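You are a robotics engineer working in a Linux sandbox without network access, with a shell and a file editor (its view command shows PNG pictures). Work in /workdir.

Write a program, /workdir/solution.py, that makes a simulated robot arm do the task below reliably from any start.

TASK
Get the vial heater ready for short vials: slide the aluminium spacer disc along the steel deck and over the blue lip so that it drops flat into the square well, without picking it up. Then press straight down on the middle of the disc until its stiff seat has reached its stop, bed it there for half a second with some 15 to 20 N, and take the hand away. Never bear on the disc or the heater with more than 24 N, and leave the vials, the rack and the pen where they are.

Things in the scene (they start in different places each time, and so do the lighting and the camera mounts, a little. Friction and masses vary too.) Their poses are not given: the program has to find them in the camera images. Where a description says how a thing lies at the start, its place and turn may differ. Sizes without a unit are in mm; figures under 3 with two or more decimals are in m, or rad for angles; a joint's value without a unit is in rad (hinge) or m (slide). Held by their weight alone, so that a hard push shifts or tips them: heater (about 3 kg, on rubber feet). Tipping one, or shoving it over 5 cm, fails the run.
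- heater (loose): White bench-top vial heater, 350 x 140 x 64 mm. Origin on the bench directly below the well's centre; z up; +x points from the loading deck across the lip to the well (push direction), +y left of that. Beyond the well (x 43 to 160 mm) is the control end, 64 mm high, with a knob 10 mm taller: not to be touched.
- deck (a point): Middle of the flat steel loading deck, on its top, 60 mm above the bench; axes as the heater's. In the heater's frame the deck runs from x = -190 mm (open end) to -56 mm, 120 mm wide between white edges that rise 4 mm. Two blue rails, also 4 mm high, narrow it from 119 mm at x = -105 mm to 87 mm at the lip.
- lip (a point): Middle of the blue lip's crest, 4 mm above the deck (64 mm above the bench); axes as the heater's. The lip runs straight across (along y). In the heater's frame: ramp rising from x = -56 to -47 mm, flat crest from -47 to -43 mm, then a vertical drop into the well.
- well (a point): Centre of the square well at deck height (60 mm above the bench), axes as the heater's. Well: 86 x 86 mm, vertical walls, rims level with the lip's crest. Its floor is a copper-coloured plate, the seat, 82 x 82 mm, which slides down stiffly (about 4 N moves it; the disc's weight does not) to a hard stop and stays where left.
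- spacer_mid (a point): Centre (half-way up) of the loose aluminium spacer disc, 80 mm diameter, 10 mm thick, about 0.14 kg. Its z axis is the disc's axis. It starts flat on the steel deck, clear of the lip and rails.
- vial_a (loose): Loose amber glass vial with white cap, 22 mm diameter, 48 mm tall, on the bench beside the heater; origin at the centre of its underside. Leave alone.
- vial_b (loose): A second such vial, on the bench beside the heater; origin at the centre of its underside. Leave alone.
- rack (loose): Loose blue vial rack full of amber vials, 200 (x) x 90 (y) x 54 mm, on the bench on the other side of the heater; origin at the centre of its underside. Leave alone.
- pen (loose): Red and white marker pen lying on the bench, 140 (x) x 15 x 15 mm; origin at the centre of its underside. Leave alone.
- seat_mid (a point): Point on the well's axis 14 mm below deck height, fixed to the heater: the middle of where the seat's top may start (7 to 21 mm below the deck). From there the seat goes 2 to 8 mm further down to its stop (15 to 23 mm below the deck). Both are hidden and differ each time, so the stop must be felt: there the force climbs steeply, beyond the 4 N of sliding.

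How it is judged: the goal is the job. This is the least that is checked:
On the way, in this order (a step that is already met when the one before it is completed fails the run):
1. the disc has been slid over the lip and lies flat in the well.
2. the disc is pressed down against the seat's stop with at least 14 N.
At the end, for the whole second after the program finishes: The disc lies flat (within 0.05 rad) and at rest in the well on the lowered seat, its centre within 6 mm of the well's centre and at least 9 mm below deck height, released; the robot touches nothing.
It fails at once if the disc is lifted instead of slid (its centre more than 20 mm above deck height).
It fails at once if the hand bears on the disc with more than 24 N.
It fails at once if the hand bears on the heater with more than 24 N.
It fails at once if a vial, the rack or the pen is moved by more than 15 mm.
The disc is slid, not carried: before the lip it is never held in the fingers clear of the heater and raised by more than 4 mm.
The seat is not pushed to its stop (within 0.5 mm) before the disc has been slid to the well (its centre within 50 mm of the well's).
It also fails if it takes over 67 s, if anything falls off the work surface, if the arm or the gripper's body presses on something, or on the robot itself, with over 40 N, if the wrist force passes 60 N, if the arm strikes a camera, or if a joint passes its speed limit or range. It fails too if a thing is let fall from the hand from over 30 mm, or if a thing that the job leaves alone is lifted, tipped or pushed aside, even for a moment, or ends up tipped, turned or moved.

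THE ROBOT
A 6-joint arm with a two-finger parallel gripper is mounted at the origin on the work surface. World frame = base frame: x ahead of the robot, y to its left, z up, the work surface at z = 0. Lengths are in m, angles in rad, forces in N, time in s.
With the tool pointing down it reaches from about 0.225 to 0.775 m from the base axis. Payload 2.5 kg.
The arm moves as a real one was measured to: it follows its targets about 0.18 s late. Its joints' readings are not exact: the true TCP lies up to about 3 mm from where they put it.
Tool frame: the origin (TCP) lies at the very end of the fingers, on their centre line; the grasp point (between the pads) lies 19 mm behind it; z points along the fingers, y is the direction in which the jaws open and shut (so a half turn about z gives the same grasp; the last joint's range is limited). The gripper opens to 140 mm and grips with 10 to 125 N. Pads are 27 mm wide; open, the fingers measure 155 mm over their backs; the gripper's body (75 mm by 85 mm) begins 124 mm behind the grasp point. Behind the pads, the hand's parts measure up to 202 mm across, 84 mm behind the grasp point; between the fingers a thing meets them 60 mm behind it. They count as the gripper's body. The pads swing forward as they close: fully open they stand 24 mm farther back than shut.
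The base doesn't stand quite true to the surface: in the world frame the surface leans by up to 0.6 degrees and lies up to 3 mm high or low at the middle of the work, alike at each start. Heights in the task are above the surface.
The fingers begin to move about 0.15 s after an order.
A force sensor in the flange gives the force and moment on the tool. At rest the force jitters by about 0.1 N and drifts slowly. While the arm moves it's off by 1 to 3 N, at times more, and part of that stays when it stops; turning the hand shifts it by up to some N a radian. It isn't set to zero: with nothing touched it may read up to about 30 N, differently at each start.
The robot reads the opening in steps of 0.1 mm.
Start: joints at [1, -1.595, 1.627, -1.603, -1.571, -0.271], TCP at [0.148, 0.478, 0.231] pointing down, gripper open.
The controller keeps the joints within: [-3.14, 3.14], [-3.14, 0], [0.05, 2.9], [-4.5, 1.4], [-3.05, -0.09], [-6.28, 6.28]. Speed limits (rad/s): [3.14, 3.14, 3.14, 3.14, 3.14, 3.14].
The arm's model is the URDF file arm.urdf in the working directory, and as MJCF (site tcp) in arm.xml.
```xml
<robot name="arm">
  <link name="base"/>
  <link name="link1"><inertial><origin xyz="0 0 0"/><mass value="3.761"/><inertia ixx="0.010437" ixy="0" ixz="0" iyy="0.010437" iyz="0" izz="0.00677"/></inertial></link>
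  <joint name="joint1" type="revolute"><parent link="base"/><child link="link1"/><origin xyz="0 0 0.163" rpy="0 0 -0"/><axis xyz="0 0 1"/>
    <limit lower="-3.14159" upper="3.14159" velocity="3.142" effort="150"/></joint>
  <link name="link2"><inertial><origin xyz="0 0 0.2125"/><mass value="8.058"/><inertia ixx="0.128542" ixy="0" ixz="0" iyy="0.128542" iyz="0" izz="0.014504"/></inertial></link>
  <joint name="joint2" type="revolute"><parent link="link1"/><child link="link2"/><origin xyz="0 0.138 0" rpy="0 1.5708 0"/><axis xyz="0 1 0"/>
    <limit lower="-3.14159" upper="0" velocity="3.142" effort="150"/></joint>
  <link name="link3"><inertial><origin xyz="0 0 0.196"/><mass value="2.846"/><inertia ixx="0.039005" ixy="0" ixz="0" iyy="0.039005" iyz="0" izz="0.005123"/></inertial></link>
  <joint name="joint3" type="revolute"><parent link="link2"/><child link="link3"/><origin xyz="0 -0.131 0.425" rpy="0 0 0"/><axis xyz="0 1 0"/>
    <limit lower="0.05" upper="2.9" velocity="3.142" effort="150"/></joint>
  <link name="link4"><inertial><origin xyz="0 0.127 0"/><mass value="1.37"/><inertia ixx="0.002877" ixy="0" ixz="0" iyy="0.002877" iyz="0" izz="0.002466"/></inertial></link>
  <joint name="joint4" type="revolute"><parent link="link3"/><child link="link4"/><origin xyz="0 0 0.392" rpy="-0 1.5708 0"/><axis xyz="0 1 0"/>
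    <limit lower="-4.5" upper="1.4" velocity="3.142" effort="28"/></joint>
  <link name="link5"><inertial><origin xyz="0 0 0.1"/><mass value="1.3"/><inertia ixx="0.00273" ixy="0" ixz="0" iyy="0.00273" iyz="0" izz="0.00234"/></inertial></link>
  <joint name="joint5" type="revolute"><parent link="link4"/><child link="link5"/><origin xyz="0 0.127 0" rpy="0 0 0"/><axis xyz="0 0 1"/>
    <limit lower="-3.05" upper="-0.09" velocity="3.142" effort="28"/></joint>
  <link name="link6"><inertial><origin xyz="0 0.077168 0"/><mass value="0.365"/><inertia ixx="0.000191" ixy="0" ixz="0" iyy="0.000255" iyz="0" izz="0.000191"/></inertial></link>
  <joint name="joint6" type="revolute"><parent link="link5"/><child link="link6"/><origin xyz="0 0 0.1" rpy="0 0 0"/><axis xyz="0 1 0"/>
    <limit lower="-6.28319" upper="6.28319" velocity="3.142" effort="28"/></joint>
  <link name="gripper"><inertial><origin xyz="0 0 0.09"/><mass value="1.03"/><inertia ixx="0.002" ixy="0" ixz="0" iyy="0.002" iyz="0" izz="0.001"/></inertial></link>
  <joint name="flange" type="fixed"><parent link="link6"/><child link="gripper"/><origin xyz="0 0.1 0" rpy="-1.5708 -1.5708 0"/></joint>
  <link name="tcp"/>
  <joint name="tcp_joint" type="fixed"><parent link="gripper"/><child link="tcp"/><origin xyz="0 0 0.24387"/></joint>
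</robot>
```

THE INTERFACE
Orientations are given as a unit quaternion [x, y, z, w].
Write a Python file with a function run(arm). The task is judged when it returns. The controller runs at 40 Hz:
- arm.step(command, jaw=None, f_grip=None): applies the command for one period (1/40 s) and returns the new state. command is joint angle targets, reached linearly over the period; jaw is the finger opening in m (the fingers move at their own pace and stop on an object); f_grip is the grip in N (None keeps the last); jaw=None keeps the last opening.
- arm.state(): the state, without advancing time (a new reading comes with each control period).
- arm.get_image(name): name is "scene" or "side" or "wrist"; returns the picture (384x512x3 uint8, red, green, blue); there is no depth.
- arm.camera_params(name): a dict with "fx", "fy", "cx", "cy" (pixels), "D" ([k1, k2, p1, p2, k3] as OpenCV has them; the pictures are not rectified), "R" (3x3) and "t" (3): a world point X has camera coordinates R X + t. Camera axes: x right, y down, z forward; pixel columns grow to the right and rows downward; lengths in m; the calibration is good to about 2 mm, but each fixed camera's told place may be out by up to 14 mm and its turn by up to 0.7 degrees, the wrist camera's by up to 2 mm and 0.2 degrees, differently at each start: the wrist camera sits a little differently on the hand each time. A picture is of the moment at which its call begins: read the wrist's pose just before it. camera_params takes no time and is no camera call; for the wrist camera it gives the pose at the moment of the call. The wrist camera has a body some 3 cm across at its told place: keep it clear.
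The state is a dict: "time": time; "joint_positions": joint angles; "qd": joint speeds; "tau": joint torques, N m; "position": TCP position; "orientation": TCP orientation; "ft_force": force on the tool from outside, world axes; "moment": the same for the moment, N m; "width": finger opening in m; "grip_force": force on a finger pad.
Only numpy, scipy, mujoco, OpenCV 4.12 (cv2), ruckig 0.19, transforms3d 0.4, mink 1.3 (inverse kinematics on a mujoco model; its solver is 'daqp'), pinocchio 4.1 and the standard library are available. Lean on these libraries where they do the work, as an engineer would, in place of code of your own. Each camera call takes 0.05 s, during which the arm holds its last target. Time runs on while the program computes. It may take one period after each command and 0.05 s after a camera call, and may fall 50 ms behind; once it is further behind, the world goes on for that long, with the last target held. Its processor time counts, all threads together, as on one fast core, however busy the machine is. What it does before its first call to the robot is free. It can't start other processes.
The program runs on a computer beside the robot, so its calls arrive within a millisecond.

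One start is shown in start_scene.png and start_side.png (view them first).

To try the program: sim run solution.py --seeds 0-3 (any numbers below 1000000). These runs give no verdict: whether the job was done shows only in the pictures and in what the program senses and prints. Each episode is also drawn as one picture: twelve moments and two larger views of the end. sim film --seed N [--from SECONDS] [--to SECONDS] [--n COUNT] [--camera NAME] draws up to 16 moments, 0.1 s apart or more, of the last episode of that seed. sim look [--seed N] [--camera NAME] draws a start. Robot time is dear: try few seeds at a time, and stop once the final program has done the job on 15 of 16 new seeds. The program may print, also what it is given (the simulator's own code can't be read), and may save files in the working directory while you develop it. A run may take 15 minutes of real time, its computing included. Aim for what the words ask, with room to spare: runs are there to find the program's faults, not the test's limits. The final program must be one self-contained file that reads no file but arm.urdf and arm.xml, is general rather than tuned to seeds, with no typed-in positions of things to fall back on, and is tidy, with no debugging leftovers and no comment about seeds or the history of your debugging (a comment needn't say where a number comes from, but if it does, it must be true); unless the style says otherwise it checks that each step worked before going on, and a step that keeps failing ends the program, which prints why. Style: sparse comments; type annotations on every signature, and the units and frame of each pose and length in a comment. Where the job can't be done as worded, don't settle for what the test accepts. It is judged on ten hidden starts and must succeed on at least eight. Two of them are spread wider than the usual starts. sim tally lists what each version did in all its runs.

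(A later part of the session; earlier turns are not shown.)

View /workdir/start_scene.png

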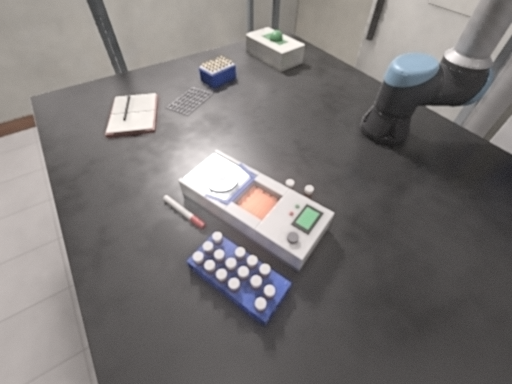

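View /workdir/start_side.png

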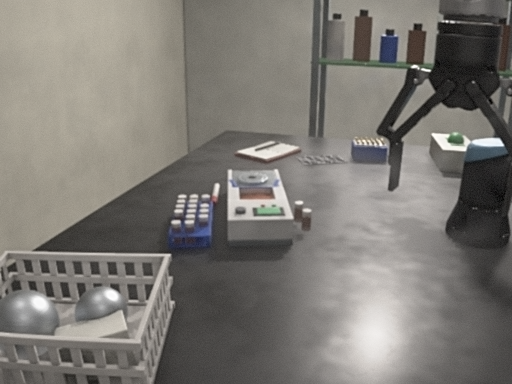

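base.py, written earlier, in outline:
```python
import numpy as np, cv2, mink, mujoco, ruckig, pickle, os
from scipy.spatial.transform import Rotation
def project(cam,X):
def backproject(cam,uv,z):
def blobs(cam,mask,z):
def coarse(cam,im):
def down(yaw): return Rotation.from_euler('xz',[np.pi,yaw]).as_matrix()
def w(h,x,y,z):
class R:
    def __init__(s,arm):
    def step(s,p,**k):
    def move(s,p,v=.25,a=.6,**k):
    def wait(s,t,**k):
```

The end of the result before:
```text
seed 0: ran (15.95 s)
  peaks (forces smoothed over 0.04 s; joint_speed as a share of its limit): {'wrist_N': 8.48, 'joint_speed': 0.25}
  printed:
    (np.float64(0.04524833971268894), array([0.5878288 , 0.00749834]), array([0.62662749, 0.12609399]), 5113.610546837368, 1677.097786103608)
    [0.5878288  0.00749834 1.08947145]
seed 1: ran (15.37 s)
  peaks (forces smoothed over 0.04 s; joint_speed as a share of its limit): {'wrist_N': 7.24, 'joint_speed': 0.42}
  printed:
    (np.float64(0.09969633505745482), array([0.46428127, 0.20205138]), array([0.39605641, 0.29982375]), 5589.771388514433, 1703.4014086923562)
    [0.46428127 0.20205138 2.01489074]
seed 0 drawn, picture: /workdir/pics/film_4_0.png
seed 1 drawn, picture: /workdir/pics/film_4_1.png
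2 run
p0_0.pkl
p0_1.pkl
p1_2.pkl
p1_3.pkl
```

```bash
cd /workdir; cat > t1.py <<'E'
from base import *
rows=[]
for k in (2,3):
    D=pickle.load(open(f'd/p1_{k}.pkl','rb'))
    rows.append(np.hstack([D[n][1] for n in 'abd']))
    L=[l for l in D['log'] if l[0]=='touch']
    print(k,[D[n][2]['width'] for n in 'abcd'])
    for t,p,s in L[:24:4]+L[-115:-60:2]: print(round(s['time'],3),round(p[2]*1e3,2),np.round((s['position']-p[:3])*1e3,2),np.round(s['ft_force'],2))
cv2.imwrite('m.png',np.vstack(rows)[...,::-1])
E
python3 t1.py
```

View /workdir/m.png

```text
2 [0.140008, 0.030043999999999998, 0.0, 0.0]
7.4 84.92 [-0.01  0.03  0.12] [  4.1  -13.44  -6.99]
7.5 84.62 [0.   0.01 0.35] [  3.77 -13.24  -6.69]
7.6 84.32 [0.   0.   0.47] [  3.95 -13.28  -6.84]
7.7 84.02 [ 0.   -0.01  0.51] [  4.13 -13.55  -6.84]
7.8 83.72 [ 0.   -0.    0.51] [  3.98 -13.43  -6.33]
7.9 83.42 [ 0.   -0.    0.52] [  4.14 -13.47  -6.75]
11.175 73.6 [-0.01  0.    0.52] [  4.66 -13.4   -6.87]
11.225 73.45 [-0.    0.01  0.52] [  4.48 -13.59  -6.94]
11.275 73.3 [-0.   -0.    0.52] [  4.38 -13.39  -6.99]
11.325 73.15 [-0.01  0.    0.52] [  4.77 -13.6   -6.91]
11.375 73.0 [-0.    0.01  0.52] [  4.99 -13.43  -6.83]
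11.425 72.85 [ 0.   -0.    0.53] [  4.84 -13.4   -6.99]
11.475 72.7 [-0.01 -0.01  0.51] [  4.58 -13.78  -6.89]
11.525 72.55 [-0.   -0.    0.51] [  4.6  -13.57  -6.98]
11.575 72.4 [-0.   -0.    0.52] [  4.77 -13.68  -6.94]
11.625 72.25 [ 0.   -0.    0.52] [  4.59 -13.63  -7.1 ]
11.675 72.1 [-0.01  0.01  0.52] [  4.75 -13.82  -6.97]
11.725 71.95 [ 0.01 -0.    0.53] [  4.52 -13.73  -6.91]
11.775 71.8 [ 0.   -0.    0.53] [  4.64 -13.43  -7.15]
11.825 71.65 [-0.   -0.    0.53] [  4.49 -13.77  -7.14]
11.875 71.5 [-0.01  0.    0.51] [  4.49 -13.77  -7.05]
11.925 71.35 [ 0.02 -0.01  0.54] [  3.94 -13.67  -4.91]
11.975 71.27 [ 0.08 -0.01  0.57] [  3.47 -13.67  -3.42]
12.025 71.27 [0.16 0.   0.54] [  3.46 -13.74  -2.  ]
12.075 71.27 [ 0.22 -0.01  0.53] [  3.15 -13.6   -1.19]
12.125 71.27 [ 0.26 -0.02  0.52] [  3.37 -13.78  -0.74]
12.175 71.27 [ 0.28 -0.01  0.51] [  2.89 -13.69  -0.42]
12.225 71.27 [ 0.3  -0.01  0.51] [  3.1  -13.72  -0.03]
12.275 71.27 [ 0.31 -0.02  0.5 ] [  3.07 -13.69  -0.19]
12.325 71.27 [ 0.31 -0.02  0.5 ] [  3.13 -13.44  -0.  ]
12.375 71.27 [ 0.31 -0.01  0.5 ] [  2.97 -13.65  -0.09]
12.425 71.27 [ 0.31 -0.01  0.5 ] [  2.92 -13.57   0.08]
12.475 71.27 [ 0.31 -0.01  0.5 ] [  2.92 -13.6    0.18]
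12.525 71.27 [ 0.32 -0.01  0.51] [  2.97 -13.72   0.04]
3 [0.140008, 0.030043999999999998, 0.0, -0.0]
8.175 84.92 [0.   0.03 0.11] [ 10.29  17.27 -28.04]
8.275 84.62 [0.01 0.01 0.35] [ 10.3   17.24 -28.13]
8.375 84.32 [ 0.   -0.    0.47] [ 10.16  17.02 -28.35]
8.475 84.02 [-0.    0.01  0.49] [ 10.06  16.95 -27.77]
8.575 83.72 [ 0.   -0.    0.53] [ 10.03  16.93 -28.04]
8.675 83.42 [-0.   -0.01  0.52] [  9.9   16.88 -28.14]
11.75 74.2 [-0.   -0.01  0.53] [  9.77  16.53 -28.09]
11.8 74.05 [-0.   -0.    0.52] [  9.97  16.91 -28.03]
11.85 73.9 [0.   0.01 0.51] [  9.65  16.67 -28.09]
11.9 73.75 [0.   0.01 0.52] [ 10.09  16.71 -28.38]
11.95 73.6 [ 0.   -0.    0.53] [ 10.15  16.74 -28.49]
12.0 73.45 [-0.01  0.    0.52] [  9.98  16.78 -28.22]
12.05 73.3 [ 0.   -0.    0.52] [  9.73  16.76 -28.43]
12.1 73.15 [ 0.   -0.    0.52] [  9.89  16.6  -28.48]
12.15 73.0 [0.   0.   0.52] [ 10.14  16.75 -28.26]
12.2 72.85 [0.   0.   0.52] [ 10.09  16.8  -28.17]
12.25 72.7 [-0.   -0.01  0.52] [  9.99  17.02 -28.24]
12.3 72.55 [-0.   -0.01  0.53] [  9.64  17.08 -28.4 ]
12.35 72.4 [ 0.01 -0.    0.53] [  9.93  16.99 -28.23]
12.4 72.25 [-0.   -0.01  0.52] [  9.53  17.04 -28.05]
12.45 72.1 [ 0.01 -0.01  0.54] [  9.6  16.9 -28.1]
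12.5 71.95 [ 0.03 -0.    0.56] [  9.39  17.26 -25.57]
12.55 71.87 [ 0.05 -0.03  0.59] [  8.47  17.59 -23.5 ]
12.6 71.87 [ 0.11 -0.04  0.57] [  8.45  17.76 -22.06]
12.65 71.87 [ 0.14 -0.08  0.54] [  8.    17.91 -21.18]
12.7 71.87 [ 0.17 -0.1   0.53] [  7.93  17.99 -20.9 ]
12.75 71.87 [ 0.19 -0.1   0.53] [  7.58  17.9  -20.4 ]
12.8 71.87 [ 0.2  -0.1   0.52] [  7.72  18.17 -20.23]
12.85 71.87 [ 0.21 -0.11  0.53] [  7.54  18.01 -20.21]
12.9 71.87 [ 0.21 -0.11  0.52] [  7.7   18.26 -20.01]
12.95 71.87 [ 0.2  -0.11  0.51] [  7.43  18.09 -20.25]
13.0 71.87 [ 0.2  -0.11  0.52] [  7.67  18.04 -20.22]
13.05 71.87 [ 0.2  -0.11  0.53] [  7.58  18.04 -20.07]
13.1 71.87 [ 0.21 -0.13  0.53] [  7.61  18.08 -20.34]
```

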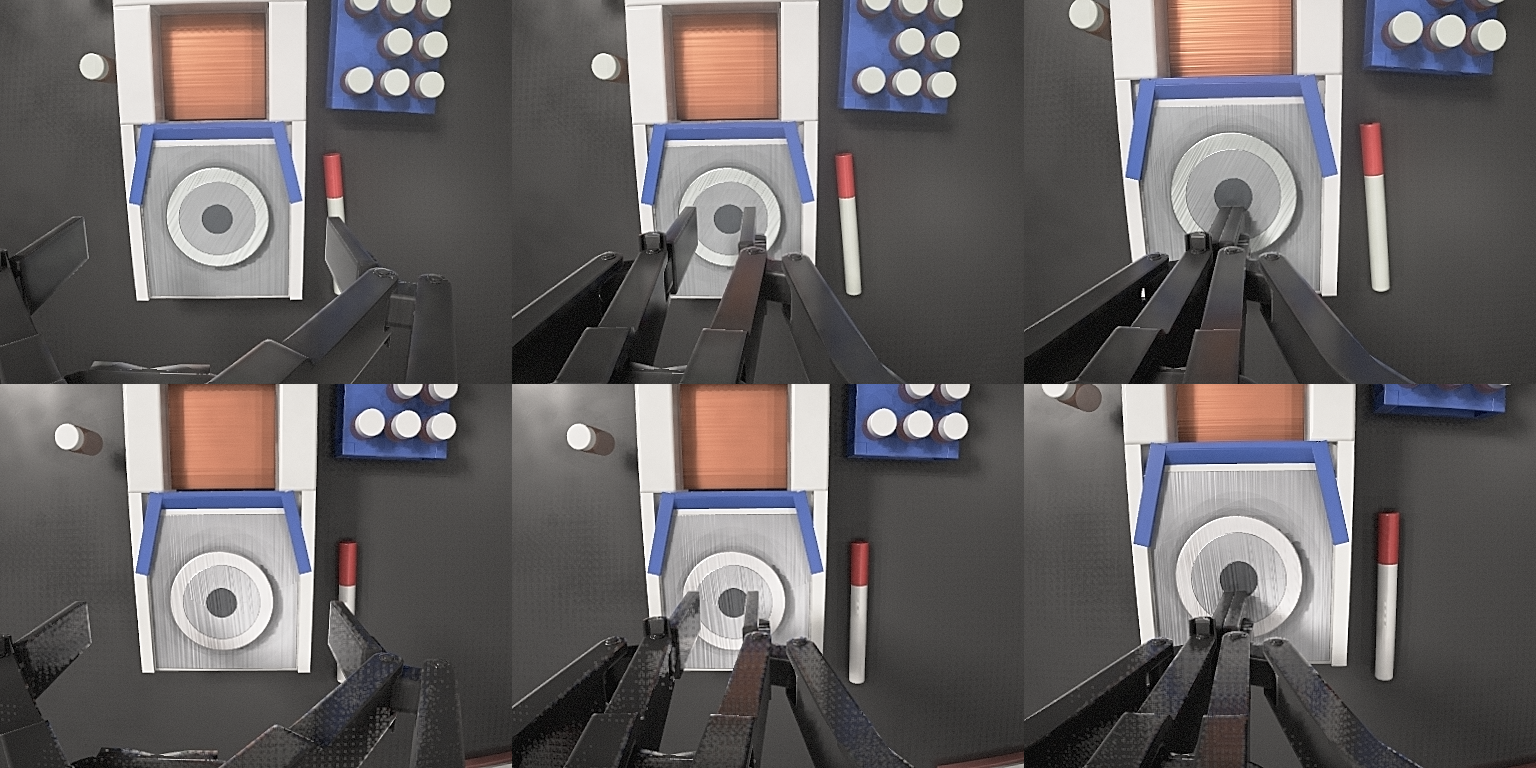

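```bash
cd /workdir; cat > t2.py <<'E'
from base import *
rows=[]
for k in (2,3):
    D=pickle.load(open(f'd/p1_{k}.pkl','rb')); cam,im,_=D['a']; h=D['h']
    ys,xs=np.meshgrid(np.arange(.09,-.09,-.00025),np.arange(.06,-.21,-.00025))
    X=np.moveaxis(w(h,xs,ys,0*xs+.064),0,-1); uv=project(cam,X).astype('f4')
    rows.append(cv2.remap(im,uv[...,0],uv[...,1],cv2.INTER_CUBIC))
cv2.imwrite('m.png',np.hstack(rows)[...,::-1])
E
python3 t2.py
```

View /workdir/m.png

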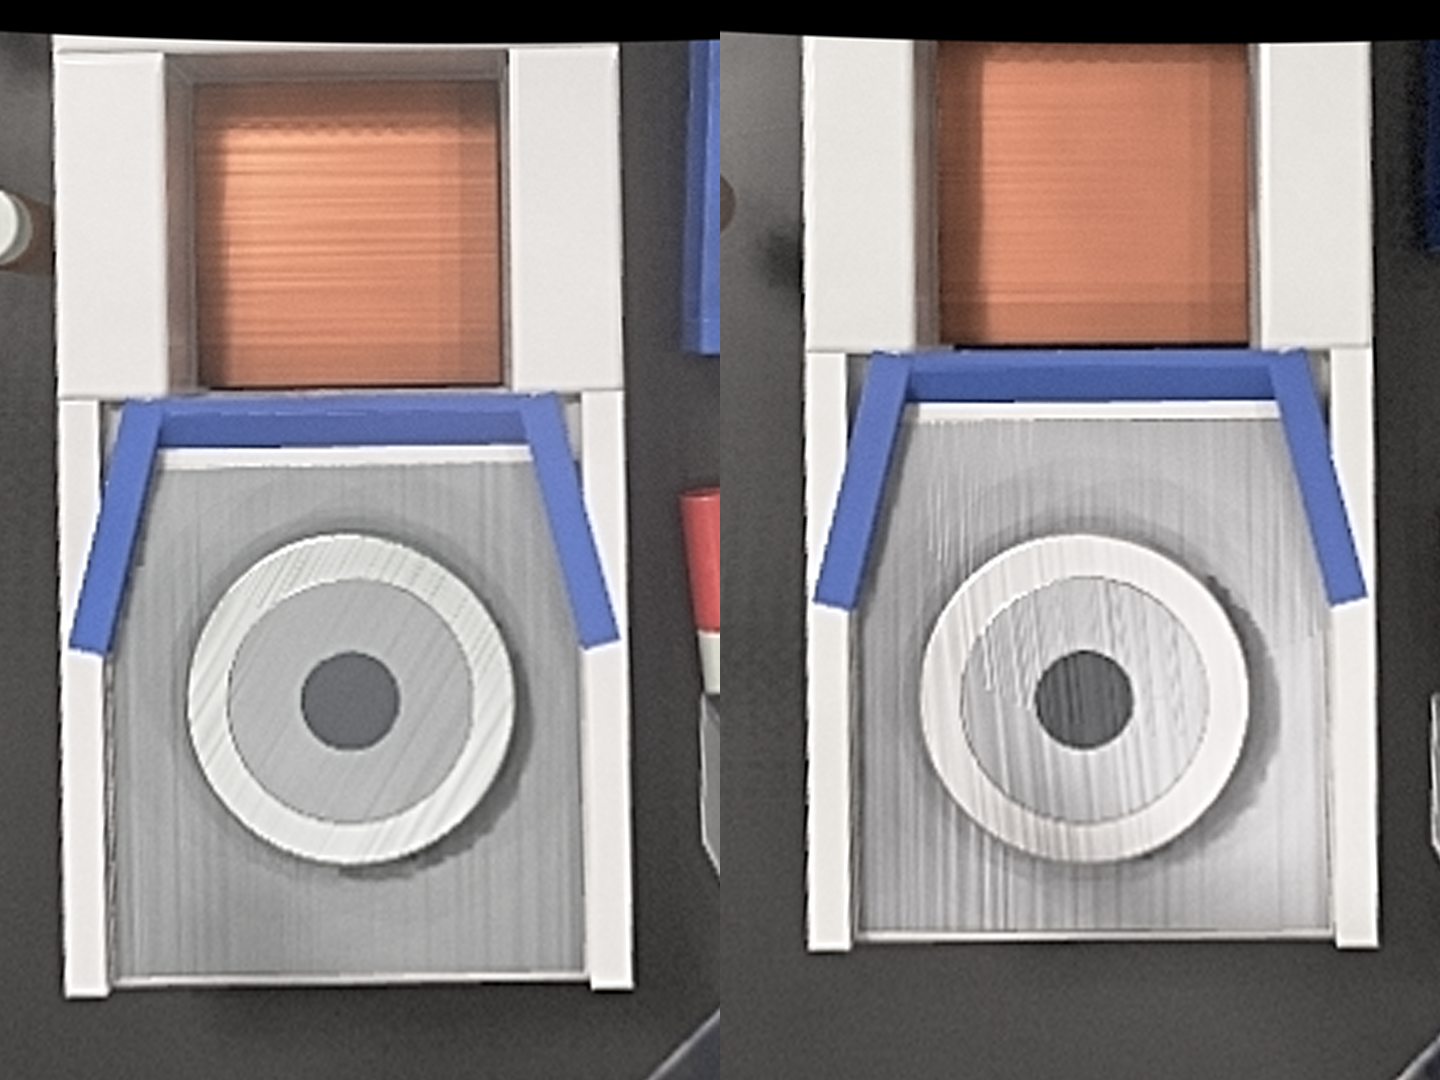

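```bash
cd /workdir; cat > solution.py <<'E'
"""Slide the spacer disc over the lip into the heater's well, then bed it on the seat's stop.

Lengths are in m, angles in rad, forces in N and times in s, unless a comment says otherwise.
World frame: the robot's base. Heater frame: origin on the well's axis at deck height,
x from the deck towards the well, z up.
"""
from dataclasses import dataclass, replace
from typing import Any, Callable, Iterator, Optional

import cv2
import mink
import mujoco
import numpy as np
import ruckig
from scipy.optimize import least_squares
from scipy.spatial.transform import Rotation

DT = 1 / 40  # s
LAG = 0.18  # s

DECK_Z = 0.060  # m above the bench
LIP_Z = 0.004  # m, heater frame
DISPLAY_XY = np.array([0.120, 0.020])  # m, heater frame
# Half the outline of the blue lip and rails; x, y in m, heater frame.
BLUE_HALF = np.array([[-0.0555, 0.0467], [-0.105, 0.0595], [-0.1025, 0.0692], [-0.043, 0.0538]])
BLUE_OUTLINE = np.vstack([BLUE_HALF, BLUE_HALF[::-1] * [1, -1]])
DISC_RADIUS, DISC_THICKNESS = 0.040, 0.010  # m
# Circles on the disc's top: radius in m, and the sign of the outward step in brightness.
DISC_RINGS = ((0.012, 1), (0.030, 1), (0.040, -1))

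JAW_OPEN, JAW_PUSH, JAW_SHUT = 0.140, 0.030, 0.0  # m
GRIP = 25.0  # N
PAD_WIDTH = 0.027  # m
# From the TCP to the centre of the disc nested against both fingers; m along tool x.
PUSH_REACH = PAD_WIDTH / 2 + float(np.sqrt(DISC_RADIUS**2 - (JAW_PUSH / 2) ** 2))

# TCP heights; m, heater frame.
TRAVEL_Z, LOOK_Z, HOVER_Z = 0.150, 0.060, 0.025
PUSH_Z_DECK, PUSH_Z_LIP = 0.005, 0.0075

TOUCH_FORCE, JAM_FORCE, BED_FORCE, ABORT_FORCE = 2.5, 7.0, 17.5, 21.5  # N
BED_TIME = 0.6  # s
ATTEMPTS = 3


class StepFailed(Exception):
    pass


@dataclass(frozen=True)
class Heater:
    origin: np.ndarray  # m, world frame
    yaw: float  # rad about world z

    @property
    def axes(self) -> np.ndarray:
        return Rotation.from_euler("z", self.yaw).as_matrix()

    def to_world(self, points: np.ndarray) -> np.ndarray:
        """Points in m, from the heater frame to the world frame."""
        return points @ self.axes.T + self.origin

    def to_local(self, points: np.ndarray) -> np.ndarray:
        """Points in m, from the world frame to the heater frame."""
        return (points - self.origin) @ self.axes

    def pose(self, x: float, y: float, z: float) -> np.ndarray:
        """Hand pose (x, y, z in m, yaw in rad; world frame) for a TCP in m, heater frame."""
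        return np.append(self.to_world(np.array([x, y, z])), self.yaw)


@dataclass(frozen=True)
class Disc:
    top: np.ndarray  # centre of the top face; m, heater frame
    tilt: float  # rad from level


class View:
    """One picture with its camera model."""

    def __init__(self, params: dict, image: np.ndarray) -> None:
        self.image = image.astype(np.float32)
        self.R, self.t, self.D = (np.asarray(params[k], float) for k in "RtD")  # t in m, camera frame
        self.K = np.array([[params["fx"], 0, params["cx"]], [0, params["fy"], params["cy"]], [0, 0, 1]])

    def sample_grey(self, points: np.ndarray) -> np.ndarray:
        """Brightness at a 2-D grid of points in m, world frame."""
        pixels = cv2.projectPoints(points.reshape(-1, 3), cv2.Rodrigues(self.R)[0], self.t, self.K, self.D)[0]
        pixels = pixels.reshape(*points.shape[:2], 2).astype(np.float32)
        return cv2.remap(self.image.mean(axis=2), pixels, None, cv2.INTER_CUBIC, borderMode=cv2.BORDER_REPLICATE)

    def on_plane(self, pixels: np.ndarray, z: float) -> np.ndarray:
        """Where the pixels' rays meet the level plane at z; m, world frame."""
        rays = cv2.undistortPoints(pixels.reshape(-1, 1, 2).astype(float), self.K, self.D)[:, 0]
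        rays = np.column_stack([rays, np.ones(len(rays))]) @ self.R
        eye = -self.R.T @ self.t
        return eye + rays * (z - eye[2]) / rays[:, 2:]

    def blobs(self, mask: np.ndarray, z: float) -> Iterator[tuple[np.ndarray, float, np.ndarray]]:
        """Centre (x, y in m, world frame), area (m^2) and outline (pixels) of each patch at height z."""
        for outline in cv2.findContours(mask.astype(np.uint8), cv2.RETR_EXTERNAL, cv2.CHAIN_APPROX_NONE)[0]:
            if cv2.contourArea(outline) >= 12:
                m = cv2.moments(self.on_plane(outline, z)[:, :2].astype(np.float32))
                if m["m00"] > 0:
                    yield np.array([m["m10"], m["m01"]]) / m["m00"], m["m00"], outline

    def colours(self) -> np.ndarray:
        return np.moveaxis(cv2.GaussianBlur(self.image, (3, 3), 0), -1, 0)


def spot_heater(view: View) -> Optional[Heater]:
    """Rough pose from the copper seat and the green display."""
    r, g, b = view.colours()
    seats = list(view.blobs((r - b > 0.18 * r) & (r - g > 0.10 * r) & (r > 60), DECK_Z - 0.010))
    displays = list(view.blobs((g - r > 0.10 * g) & (g - b > 0.06 * g) & (g > 60), DECK_Z + LIP_Z))
    best, best_cost = None, 16.0
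    for seat, seat_area, _ in seats:
        for display, display_area, _ in displays:
            dx, dy = display - seat  # m, world frame
            cost = ((np.hypot(dx, dy) - np.linalg.norm(DISPLAY_XY)) / 0.012) ** 2
            cost += (np.log(seat_area / 0.0055) / 0.5) ** 2 + (np.log(display_area / 0.0017) / 0.4) ** 2
            if cost < best_cost:
                yaw = np.arctan2(dy, dx) - np.arctan2(DISPLAY_XY[1], DISPLAY_XY[0])
                best, best_cost = Heater(np.append(seat, DECK_Z), yaw), cost
    return best


def fit_heater(view: View, guess: Heater) -> Optional[Heater]:
    """Accurate pose from the outline of the blue lip and rails."""
    r, g, b = view.colours()
    blueness = b - (r + g) / 2
    model = (BLUE_OUTLINE * 1e3).astype(np.float32)  # mm, heater frame
    moments = cv2.moments(model)
    middle = np.array([moments["m10"] / moments["m00"] / 1e3, 0, LIP_Z])  # m, heater frame
    expected = guess.to_world(middle)
    patches = list(view.blobs(blueness > 0.4 * np.percentile(blueness, 99.5), expected[2]))
    patches = [p for p in patches if 0.5 < p[1] * 1e6 / moments["m00"] < 2]
    if not patches:
        return None
    centre, _, outline = min(patches, key=lambda p: np.linalg.norm(p[0] - expected[:2]))

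    def misfit(p: np.ndarray) -> np.ndarray:
        """Distances in mm from the model, for an origin (m) and yaw (rad) in the world frame."""
        points = Heater(p[:3], p[3]).to_local(view.on_plane(outline[::3], p[2] + LIP_Z)) * 1e3
        return np.array([cv2.pointPolygonTest(model, (x, y), True) for x, y, _ in points]) + p[4]

    def slopes(p: np.ndarray) -> np.ndarray:
        steps = np.diag([1e-4, 1e-4, 1e-3, 1e-3, 0.1])
        return np.column_stack([(misfit(p + s) - misfit(p - s)) / (2 * s.sum()) for s in steps])

    start = np.r_[guess.origin[:2] + centre - expected[:2], guess.origin[2], guess.yaw, 0]
    fit = least_squares(misfit, start, slopes, loss="soft_l1", f_scale=0.5, x_scale="jac", max_nfev=40)
    if np.mean(np.abs(fit.fun) < 1.5) < 0.8 or abs(fit.x[2] - DECK_Z) > 0.020:
        return None
    return Heater(fit.x[:3], fit.x[3])


def spot_disc(view: View, heater: Heater, x_range: tuple[float, float], z: float) -> np.ndarray:
    """Best match to the disc's circles within x_range at height z; all in m, heater frame."""
    pitch, margin = 0.001, 44  # m per cell; cells
    xs = np.arange(x_range[0] - margin * pitch, x_range[1] + margin * pitch, pitch)
    ys = np.arange(-0.030 - margin * pitch, 0.030 + margin * pitch, pitch)
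    grid = np.stack(np.broadcast_arrays(xs[None], ys[:, None], z), axis=-1)
    grey = cv2.GaussianBlur(view.sample_grey(heater.to_world(grid)), (0, 0), 1.0)
    gradient = np.dstack(np.gradient(grey)[::-1])
    gradient /= np.linalg.norm(gradient, axis=2, keepdims=True) + 3
    offsets = np.dstack(np.meshgrid(*[np.arange(-margin, margin + 1)] * 2))
    radius = np.linalg.norm(offsets, axis=2, keepdims=True) + 1e-9
    weight = sum(sign / ring * np.exp(-((radius - ring / pitch) / 1.5) ** 2) for ring, sign in DISC_RINGS)
    score = cv2.matchTemplate(gradient, (weight * offsets / radius).astype(np.float32), cv2.TM_CCORR)
    column, row = cv2.minMaxLoc(score)[3]
    return grid[row + margin, column + margin]


def fit_disc(view: View, heater: Heater, x_range: tuple[float, float], z: float) -> Optional[Disc]:
    """Pose of the disc, whose top is within x_range and near z (m, heater frame)."""
    angles = np.linspace(0, 2 * np.pi, 60, endpoint=False)
    spokes = np.tile(np.column_stack([np.cos(angles), np.sin(angles), 0 * angles]), (len(DISC_RINGS), 1))
    radii, signs = np.repeat(np.array(DISC_RINGS), len(angles), axis=0).T
    eye = heater.to_local(-view.R.T @ view.t)

    def axes(p: np.ndarray) -> np.ndarray:
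        return Rotation.from_rotvec([p[3], p[4], 0]).as_matrix()

    def misfit(p: np.ndarray, edges: np.ndarray) -> np.ndarray:
        """Radial errors in mm of the edges (m, heater frame), seen on the top face of pose p."""
        normal, rays = axes(p)[:, 2], edges - eye
        on_face = eye + rays * ((p[:3] - eye) @ normal / (rays @ normal))[:, None]
        return (np.linalg.norm(on_face - p[:3], axis=1) - radii) * 1e3

    pose = np.append(spot_disc(view, heater, x_range, z), [0, 0])  # m and rad, heater frame
    for reach in (0.004, 0.003, 0.002, 0.002):
        shifts = np.linspace(-reach, reach, 33)
        points = pose[:3] + (spokes @ axes(pose).T)[:, None] * (radii[:, None] + shifts)[..., None]
        rise = np.gradient(view.sample_grey(heater.to_world(points)), axis=1) * signs[:, None]
        edges = points[np.arange(len(points)), rise.argmax(axis=1)]
        fit = least_squares(misfit, pose, args=(edges,), loss="cauchy", f_scale=0.4, x_scale="jac", max_nfev=25)
        pose = fit.x
    if np.mean(np.abs(fit.fun) < 0.6) < 0.55 or abs(pose[2] - z) > 0.025:
        return None
    return Disc(pose[:3], float(np.hypot(pose[3], pose[4])))


class Robot:
    """The arm with its hand pointing down. A pose is x, y, z (m) and yaw (rad), world frame."""

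    def __init__(self, arm: Any) -> None:
        self.arm = arm
        self.ik = mink.Configuration(mujoco.MjModel.from_xml_path("arm.xml"))
        self.task = mink.FrameTask("tcp", "site", position_cost=1.0, orientation_cost=1.0)
        self.state = arm.state()
        self.ik.update(self.state["joint_positions"])
        axes = Rotation.from_quat(self.state["orientation"]).as_matrix()
        self.target = np.append(self.state["position"], np.arctan2(axes[1, 0], axes[0, 0]))
        self.jaw = JAW_OPEN
        self.force_zero = np.zeros(3)

    @property
    def force(self) -> np.ndarray:
        """Force on the hand since the last tare; N, world frame."""
        return self.state["ft_force"] - self.force_zero

    def step(self, pose: np.ndarray) -> None:
        self.target = np.array(pose)
        down = Rotation.from_euler("xz", [np.pi, pose[3]]).as_matrix()
        self.task.set_target(mink.SE3.from_rotation_and_translation(mink.SO3.from_matrix(down), self.target[:3]))
        for _ in range(2):
            self.ik.integrate_inplace(mink.solve_ik(self.ik, [self.task], 1.0, "daqp", damping=1e-6), 1.0)
        if np.linalg.norm(self.task.compute_error(self.ik)) > 0.002:
            raise StepFailed("the pose is out of the arm's reach")
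        self.state = self.arm.step(self.ik.q, jaw=self.jaw, f_grip=GRIP)

    def hold(self, seconds: float) -> None:
        for _ in range(round(seconds / DT)):
            self.step(self.target)

    def set_jaw(self, opening: float) -> None:
        """Opening in m."""
        self.jaw = opening
        for _ in range(round(3 / DT)):
            if abs(self.state["width"] - opening) < 0.001:
                return
            self.step(self.target)
        raise StepFailed("the fingers did not reach their opening")

    def tare(self) -> None:
        self.hold(0.3)
        readings = []
        for _ in range(8):
            self.step(self.target)
            readings.append(self.state["ft_force"])
        self.force_zero = np.mean(readings, axis=0)

    def move(self, pose: np.ndarray, speed: float = 0.25, until: Optional[Callable[[], bool]] = None) -> bool:
        """Go straight to pose at up to speed (m/s). True if `until` stopped the hand on the way."""
        goal = np.array(pose)
        goal[3] = self.target[3] + (goal[3] - self.target[3] + np.pi) % (2 * np.pi) - np.pi
        request = ruckig.InputParameter(4)
        request.current_position, request.target_position = self.target, goal
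        request.max_velocity = [speed] * 3 + [1.0]
        request.max_acceleration = [0.6] * 3 + [2.0]
        request.max_jerk = [4.0] * 3 + [10.0]
        request.synchronization = ruckig.Synchronization.Phase
        path = ruckig.Trajectory(4)
        ruckig.Ruckig(4).calculate(request, path)
        for t in np.arange(DT, path.duration + DT + (LAG if until else 0), DT):
            self.step(path.at_time(min(t, path.duration))[0])
            if until and until():
                self.step(np.append(self.state["position"], self.target[3]))
                return True
        return False

    def look(self, camera: str = "wrist") -> View:
        self.hold(0.5)
        return View(self.arm.camera_params(camera), self.arm.get_image(camera))

    def touched(self) -> bool:
        return self.force[2] > TOUCH_FORCE

    def jammed(self) -> bool:
        return np.linalg.norm(self.force) > JAM_FORCE


def survey(robot: Robot) -> tuple[Heater, Disc]:
    for camera in ("scene", "scene", "side"):
        rough = spot_heater(robot.look(camera))
        if rough:
            break
    else:
        raise StepFailed("the fixed cameras do not show the heater")
    robot.move(rough.pose(-0.100, 0, TRAVEL_Z))
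    # Each viewpoint (m, heater frame) puts the glare on the metal somewhere else.
    for x, y in ((-0.100, 0), (-0.140, -0.030), (-0.090, 0.025), (-0.170, 0)):
        robot.move(rough.pose(x, y, LOOK_Z))
        view = robot.look()
        heater = fit_heater(view, rough)
        disc = heater and fit_disc(view, heater, (-0.170, -0.090), DISC_THICKNESS)
        if disc:
            return heater, disc
        rough = heater or rough
    raise StepFailed("the wrist camera does not show the lip and the disc")


def touch_off(robot: Robot, heater: Heater, disc: Disc) -> Heater:
    """The heater with its height as felt by the fingertips, on the disc's top."""
    x, y, _ = disc.top  # m, heater frame
    robot.jaw = JAW_PUSH
    robot.move(heater.pose(x, y, LOOK_Z))
    robot.set_jaw(JAW_PUSH)
    nominal = replace(heater, origin=np.append(heater.origin[:2], DECK_Z))
    robot.move(nominal.pose(x, y, DISC_THICKNESS + 0.012))
    robot.tare()
    if not robot.move(nominal.pose(x, y, DISC_THICKNESS - 0.012), 0.004, robot.touched):
        raise StepFailed("the fingers did not meet the disc's top")
    deck_z = robot.state["position"][2] - DISC_THICKNESS  # m, world frame
    return replace(heater, origin=np.append(heater.origin[:2], deck_z))


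def get_behind(robot: Robot, felt: Heater, disc: Disc) -> None:
    x, y = disc.top[0] - PUSH_REACH - 0.010, disc.top[1]  # m, heater frame
    robot.move(np.append(robot.target[:2], felt.pose(x, y, HOVER_Z)[2:]))
    robot.move(felt.pose(x, y, HOVER_Z))
    robot.set_jaw(JAW_PUSH)
    robot.move(felt.pose(x, y, DISC_THICKNESS + 0.005))
    robot.tare()
    if robot.move(felt.pose(x, y, PUSH_Z_DECK), 0.008, robot.jammed):
        raise StepFailed("the fingers met something on the way down behind the disc")


def slide_to_lip(robot: Robot, seen: Heater, felt: Heater, disc: Disc) -> np.ndarray:
    """Bring the disc to the centre line. Returns its offset from the TCP (x, y in m, heater frame)."""
    get_behind(robot, felt, disc)
    x, y, _ = disc.top  # m, heater frame
    check_x = -0.080  # m, heater frame
    for waypoint in ((x + 0.004 - PUSH_REACH, y), (check_x - PUSH_REACH, 0)):
        if robot.move(felt.pose(*waypoint, PUSH_Z_DECK), 0.012, robot.jammed):
            raise StepFailed("the disc jammed on the deck")
    for _ in range(ATTEMPTS):
        pushed = fit_disc(robot.look(), seen, (check_x - 0.015, check_x + 0.015), DISC_THICKNESS + LIP_Z / 2)
        if pushed and np.linalg.norm(pushed.top[:2] - [check_x, 0]) < 0.010:
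            return pushed.top[:2] - felt.to_local(robot.state["position"])[:2]
    raise StepFailed("the disc did not follow the fingers to the lip")


def push_into_well(robot: Robot, seen: Heater, felt: Heater, offset: np.ndarray) -> Disc:
    """offset: from the TCP to the pushed disc's centre; x, y in m, heater frame."""
    # Disc centre's x and the TCP's height; m, heater frame.
    stroke = ((-0.060, PUSH_Z_DECK), (-0.035, PUSH_Z_LIP), (0.0005, PUSH_Z_LIP))
    for attempt in range(ATTEMPTS):
        for x, z in stroke[-1:] if attempt else stroke:
            if robot.move(felt.pose(x - offset[0], -offset[1], z), 0.010, robot.jammed):
                break
        robot.hold(0.3)
        # Backing off lets the disc settle and clears the camera's view of it.
        robot.move(felt.pose(-0.025 - offset[0], -offset[1], PUSH_Z_LIP), 0.04)
        disc = fit_disc(robot.look(), seen, (-0.030, 0.010), -0.004)
        if disc and lies_in_well(disc):
            return disc
        robot.tare()
    raise StepFailed("the disc does not lie flat in the well")


def lies_in_well(disc: Disc) -> bool:
    return disc.tilt < 0.09 and np.abs(disc.top[:2]).max() < 0.005 and disc.top[2] < 0.008


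def bed(robot: Robot, felt: Heater, x: float, y: float) -> None:
    """Press the seat to its stop with the TCP at x, y (m, heater frame), then lift the hand."""
    robot.move(np.append(robot.target[:2], felt.pose(x, y, HOVER_Z)[2:]))
    robot.jaw = JAW_SHUT
    robot.move(felt.pose(x, y, HOVER_Z))
    robot.set_jaw(JAW_SHUT)
    robot.move(felt.pose(x, y, 0.008), 0.05)
    robot.tare()
    if not robot.move(felt.pose(x, y, -0.017), 0.004, robot.touched):
        raise StepFailed("the fingers did not meet the disc in the well")
    gain = 0.00013  # m/s per N
    heights: list[float] = []  # TCP while the force is in its band; m, heater frame
    for _ in range(round(12 / DT)):
        force = robot.force[2]
        height = felt.to_local(robot.state["position"])[2]
        if np.linalg.norm(robot.force) > ABORT_FORCE or height < -0.017:
            raise StepFailed("the press went past its force or depth limit")
        heights = heights + [height] if abs(force - BED_FORCE) < 1.5 else []
        held = heights[-round(BED_TIME / DT):]
        if len(heights) * DT >= BED_TIME and np.ptp(held) < 0.0003:
            break
        robot.step(robot.target - [0, 0, gain * (BED_FORCE - force) * DT, 0])
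    else:
        raise StepFailed("the force did not settle on the seat's stop")
    if height > -0.003:
        raise StepFailed("the disc stopped above the range of the seat's stop")
    print(f"Bedded with {force:.1f} N, the seat {(DISC_THICKNESS - height) * 1e3:.1f} mm below the deck.")
    robot.move(robot.target + [0, 0, 0.004, 0], 0.01)
    robot.move(felt.pose(x, y, HOVER_Z), 0.08)


def confirm(robot: Robot, seen: Heater) -> None:
    # Viewpoints' x; m, heater frame.
    for x in (-0.070, -0.090, -0.055):
        robot.move(seen.pose(x, 0, LOOK_Z))
        robot.set_jaw(JAW_OPEN)
        disc = fit_disc(robot.look(), seen, (-0.030, 0.010), -0.009)
        if disc and lies_in_well(disc):
            return
    raise StepFailed("the disc is not seen flat in the well after the press")


def run(arm: Any) -> None:
    robot = Robot(arm)
    try:
        seen, disc = survey(robot)
        felt = touch_off(robot, seen, disc)
        offset = slide_to_lip(robot, seen, felt, disc)
        disc = push_into_well(robot, seen, felt, offset)
        # What the pushing offset has beyond its nominal value is the error between camera and hand.
        bed(robot, felt, *(disc.top[:2] - offset + [PUSH_REACH, 0]))
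        confirm(robot, seen)
        print("Done: the disc lies flat on the lowered seat.")
    except StepFailed as failure:
        print(f"Stopped: {failure}.")
        robot.move(np.r_[robot.target[:2], max(robot.target[2], DECK_Z + LOOK_Z), robot.target[3]], 0.05)
    robot.hold(0.3)
E
cat > t3.py <<'E'
import pickle,time,glob,cv2,numpy as np
from solution import *
np.set_printoptions(precision=4,suppress=True)
for k in (2,3):
    D=pickle.load(open(f'd/p1_{k}.pkl','rb')); g=spot_heater(View(*D['scene'][:2])); print(g)
    for n in 'abd':
        v=View(*D[n][:2]); t=time.time(); h=fit_heater(v,g); t1=time.time(); print(n,h,h and fit_disc(v,h,(-.17,-.09),.01),t1-t,time.time()-t1)
    v=View(*D['a'][:2])
    for dy in (-.3,-.15,.15,.3): print(dy,fit_heater(v,Heater(g.origin+[.015,0,0],g.yaw+dy)))
for f in ['start_scene.png']+[f'pics/look_{i}.png' for i in range(1,7)]:
    print(f,spot_heater(View(D['scene'][0],cv2.imread(f)[...,::-1])))
print(spot_heater(View(*pickle.load(open('d/p0_0.pkl','rb'))['side'])),spot_heater(View(*pickle.load(open('d/p0_1.pkl','rb'))['side'])))
E
python3 t3.py
```

```text
Heater(origin=array([0.4633, 0.2018, 0.06  ]), yaw=np.float64(2.0074077244544237))
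a Heater(origin=array([0.4575, 0.2032, 0.0581]), yaw=np.float64(2.028525228829437)) Disc(top=array([-0.1168, -0.0022,  0.0133]), tilt=0.013392397649954663) 0.1478273868560791 0.13708281517028809
b Heater(origin=array([0.4575, 0.2032, 0.0581]), yaw=np.float64(2.0285982673158993)) Disc(top=array([-0.1169, -0.0021,  0.0129]), tilt=0.007792489525585467) 0.1154317855834961 0.12999463081359863
d Heater(origin=array([0.4574, 0.2033, 0.0593]), yaw=np.float64(2.0286417355354236)) Disc(top=array([-0.1167, -0.0024,  0.0124]), tilt=0.03512906626708737) 0.13560819625854492 0.14280319213867188
-0.3 Heater(origin=array([0.4575, 0.2032, 0.0581]), yaw=np.float64(2.0285298695626115))
-0.15 Heater(origin=array([0.4626, 0.2074, 0.0799]), yaw=np.float64(2.0261448707861387))
0.15 Heater(origin=array([0.4575, 0.2032, 0.0581]), yaw=np.float64(2.0285405367725273))
0.3 Heater(origin=array([0.4552, 0.2038, 0.0798]), yaw=np.float64(2.030074732235691))
Heater(origin=array([0.5878, 0.0075, 0.06  ]), yaw=np.float64(1.088717020552624))
a Heater(origin=array([0.5965, 0.0202, 0.0593]), yaw=np.float64(1.0961625021233672)) Disc(top=array([-0.1271,  0.0009,  0.0146]), tilt=0.037622276010989136) 0.12047481536865234 0.11514878273010254
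b Heater(origin=array([0.5966, 0.0202, 0.0592]), yaw=np.float64(1.0958629713671664)) Disc(top=array([-0.1272,  0.001 ,  0.0143]), tilt=0.04678174733034175) 0.14476680755615234 0.10315394401550293
d Heater(origin=array([0.5964, 0.0203, 0.0601]), yaw=np.float64(1.0978239516591244)) Disc(top=array([-0.1272,  0.0009,  0.0128]), tilt=0.027920241531246934) 0.13702607154846191 0.12204384803771973
-0.3 Heater(origin=array([0.5965, 0.0202, 0.0593]), yaw=np.float64(1.0961621682827645))
-0.15 None
0.15 Heater(origin=array([0.5965, 0.0202, 0.0593]), yaw=np.float64(1.096155742329209))
0.3 None
start_scene.png Heater(origin=array([0.5243, 0.0526, 0.06  ]), yaw=np.float64(1.9051672414664198))
pics/look_1.png Heater(origin=array([0.5878, 0.0075, 0.06  ]), yaw=np.float64(1.088717020552624))
pics/look_2.png Heater(origin=array([0.4351, 0.1979, 0.06  ]), yaw=np.float64(2.0698945727896136))
pics/look_3.png Heater(origin=array([ 0.4001, -0.094 ,  0.06  ]), yaw=np.float64(1.1749104531301888))
pics/look_4.png Heater(origin=array([0.4036, 0.0099, 0.06  ]), yaw=np.float64(1.6907975994626787))
pics/look_5.png Heater(origin=array([ 0.5578, -0.0617,  0.06  ]), yaw=np.float64(1.2146393787873255))
pics/look_6.png Heater(origin=array([ 0.639, -0.045,  0.06 ]), yaw=np.float64(1.3142917623744945))
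Heater(origin=array([0.589 , 0.0423, 0.06  ]), yaw=np.float64(1.1366704495122835)) Heater(origin=array([0.4566, 0.2014, 0.06  ]), yaw=np.float64(2.014012654672267))
```

```bash
cd /workdir; cat > t4.py <<'E'
import pickle,cv2,numpy as np
from solution import *
np.set_printoptions(precision=2,suppress=True)
out=[]
for k in (2,3):
    D=pickle.load(open(f'd/p1_{k}.pkl','rb')); g=spot_heater(View(*D['scene'][:2]))
    for n in 'ad':
        v=View(*D[n][:2]); h=fit_heater(v,g); d=fit_disc(v,h,(-.17,-.09),.01)
        z=h.origin[2]+d.top[2]-.01
        r,gg,b=v.colours(); B=b-(r+gg)/2
        ol=min(v.blobs(B>.4*np.percentile(B,99.5),z),key=lambda p:np.linalg.norm(p[0]-h.to_world(np.array([-.06,0,0]))[:2]))[2]
        P=h.to_local(v.on_plane(ol,z+.004))[:,:2]*1e3
        def f(p):
            H=p[:8].reshape(4,2); M=np.vstack([H,H[::-1]*[1,-1]]).astype('f4')
            return np.array([cv2.pointPolygonTest(M,(x,y-p[8]),True) for x,y in P])
        J=lambda p:np.column_stack([(f(p+s)-f(p-s))/.2 for s in np.eye(9)*.1])
        s=least_squares(f,np.r_[BLUE_HALF.ravel()*1e3,0],J,loss='soft_l1'); print(z,s.x,s.fun.std())
        ys,xs=np.meshgrid(np.arange(.08,-.08,-.00025),np.arange(-.02,-.13,-.00025))
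        X=Heater(np.r_[h.origin[:2],z],h.yaw).to_world(np.dstack([xs,ys,0*xs+.004]))
        im=cv2.cvtColor(v.sample_grey(X).clip(0,255).astype('u1'),cv2.COLOR_GRAY2BGR)
        cv2.polylines(im,[np.c_[(.08-BLUE_OUTLINE[:,1])*4e3,(-.02-BLUE_OUTLINE[:,0])*4e3].round().astype('i4')],True,(0,0,255)); out.append(im)
cv2.imwrite('m.png',np.vstack([np.hstack(out[:2]),np.hstack(out[2:])]))
E
python3 t4.py
```

View /workdir/m.png

```text
0.06140287275674126 [ -54.76   46.16 -106.24   58.96 -104.21   68.46  -43.09   53.71   -0.29] 0.2557338578335801
0.06166564629504887 [ -55.16   46.13 -106.24   58.91 -103.89   68.5   -43.37   53.73   -0.27] 0.2444765561381402
0.06388380764171087 [ -54.94   45.84 -105.96   58.59 -103.87   68.02  -43.1    53.51   -0.36] 0.26421666344334455
0.06291648446155546 [ -55.47   46.06 -106.45   58.75 -103.94   68.34  -43.36   53.73   -0.26] 0.24796977288216637
```

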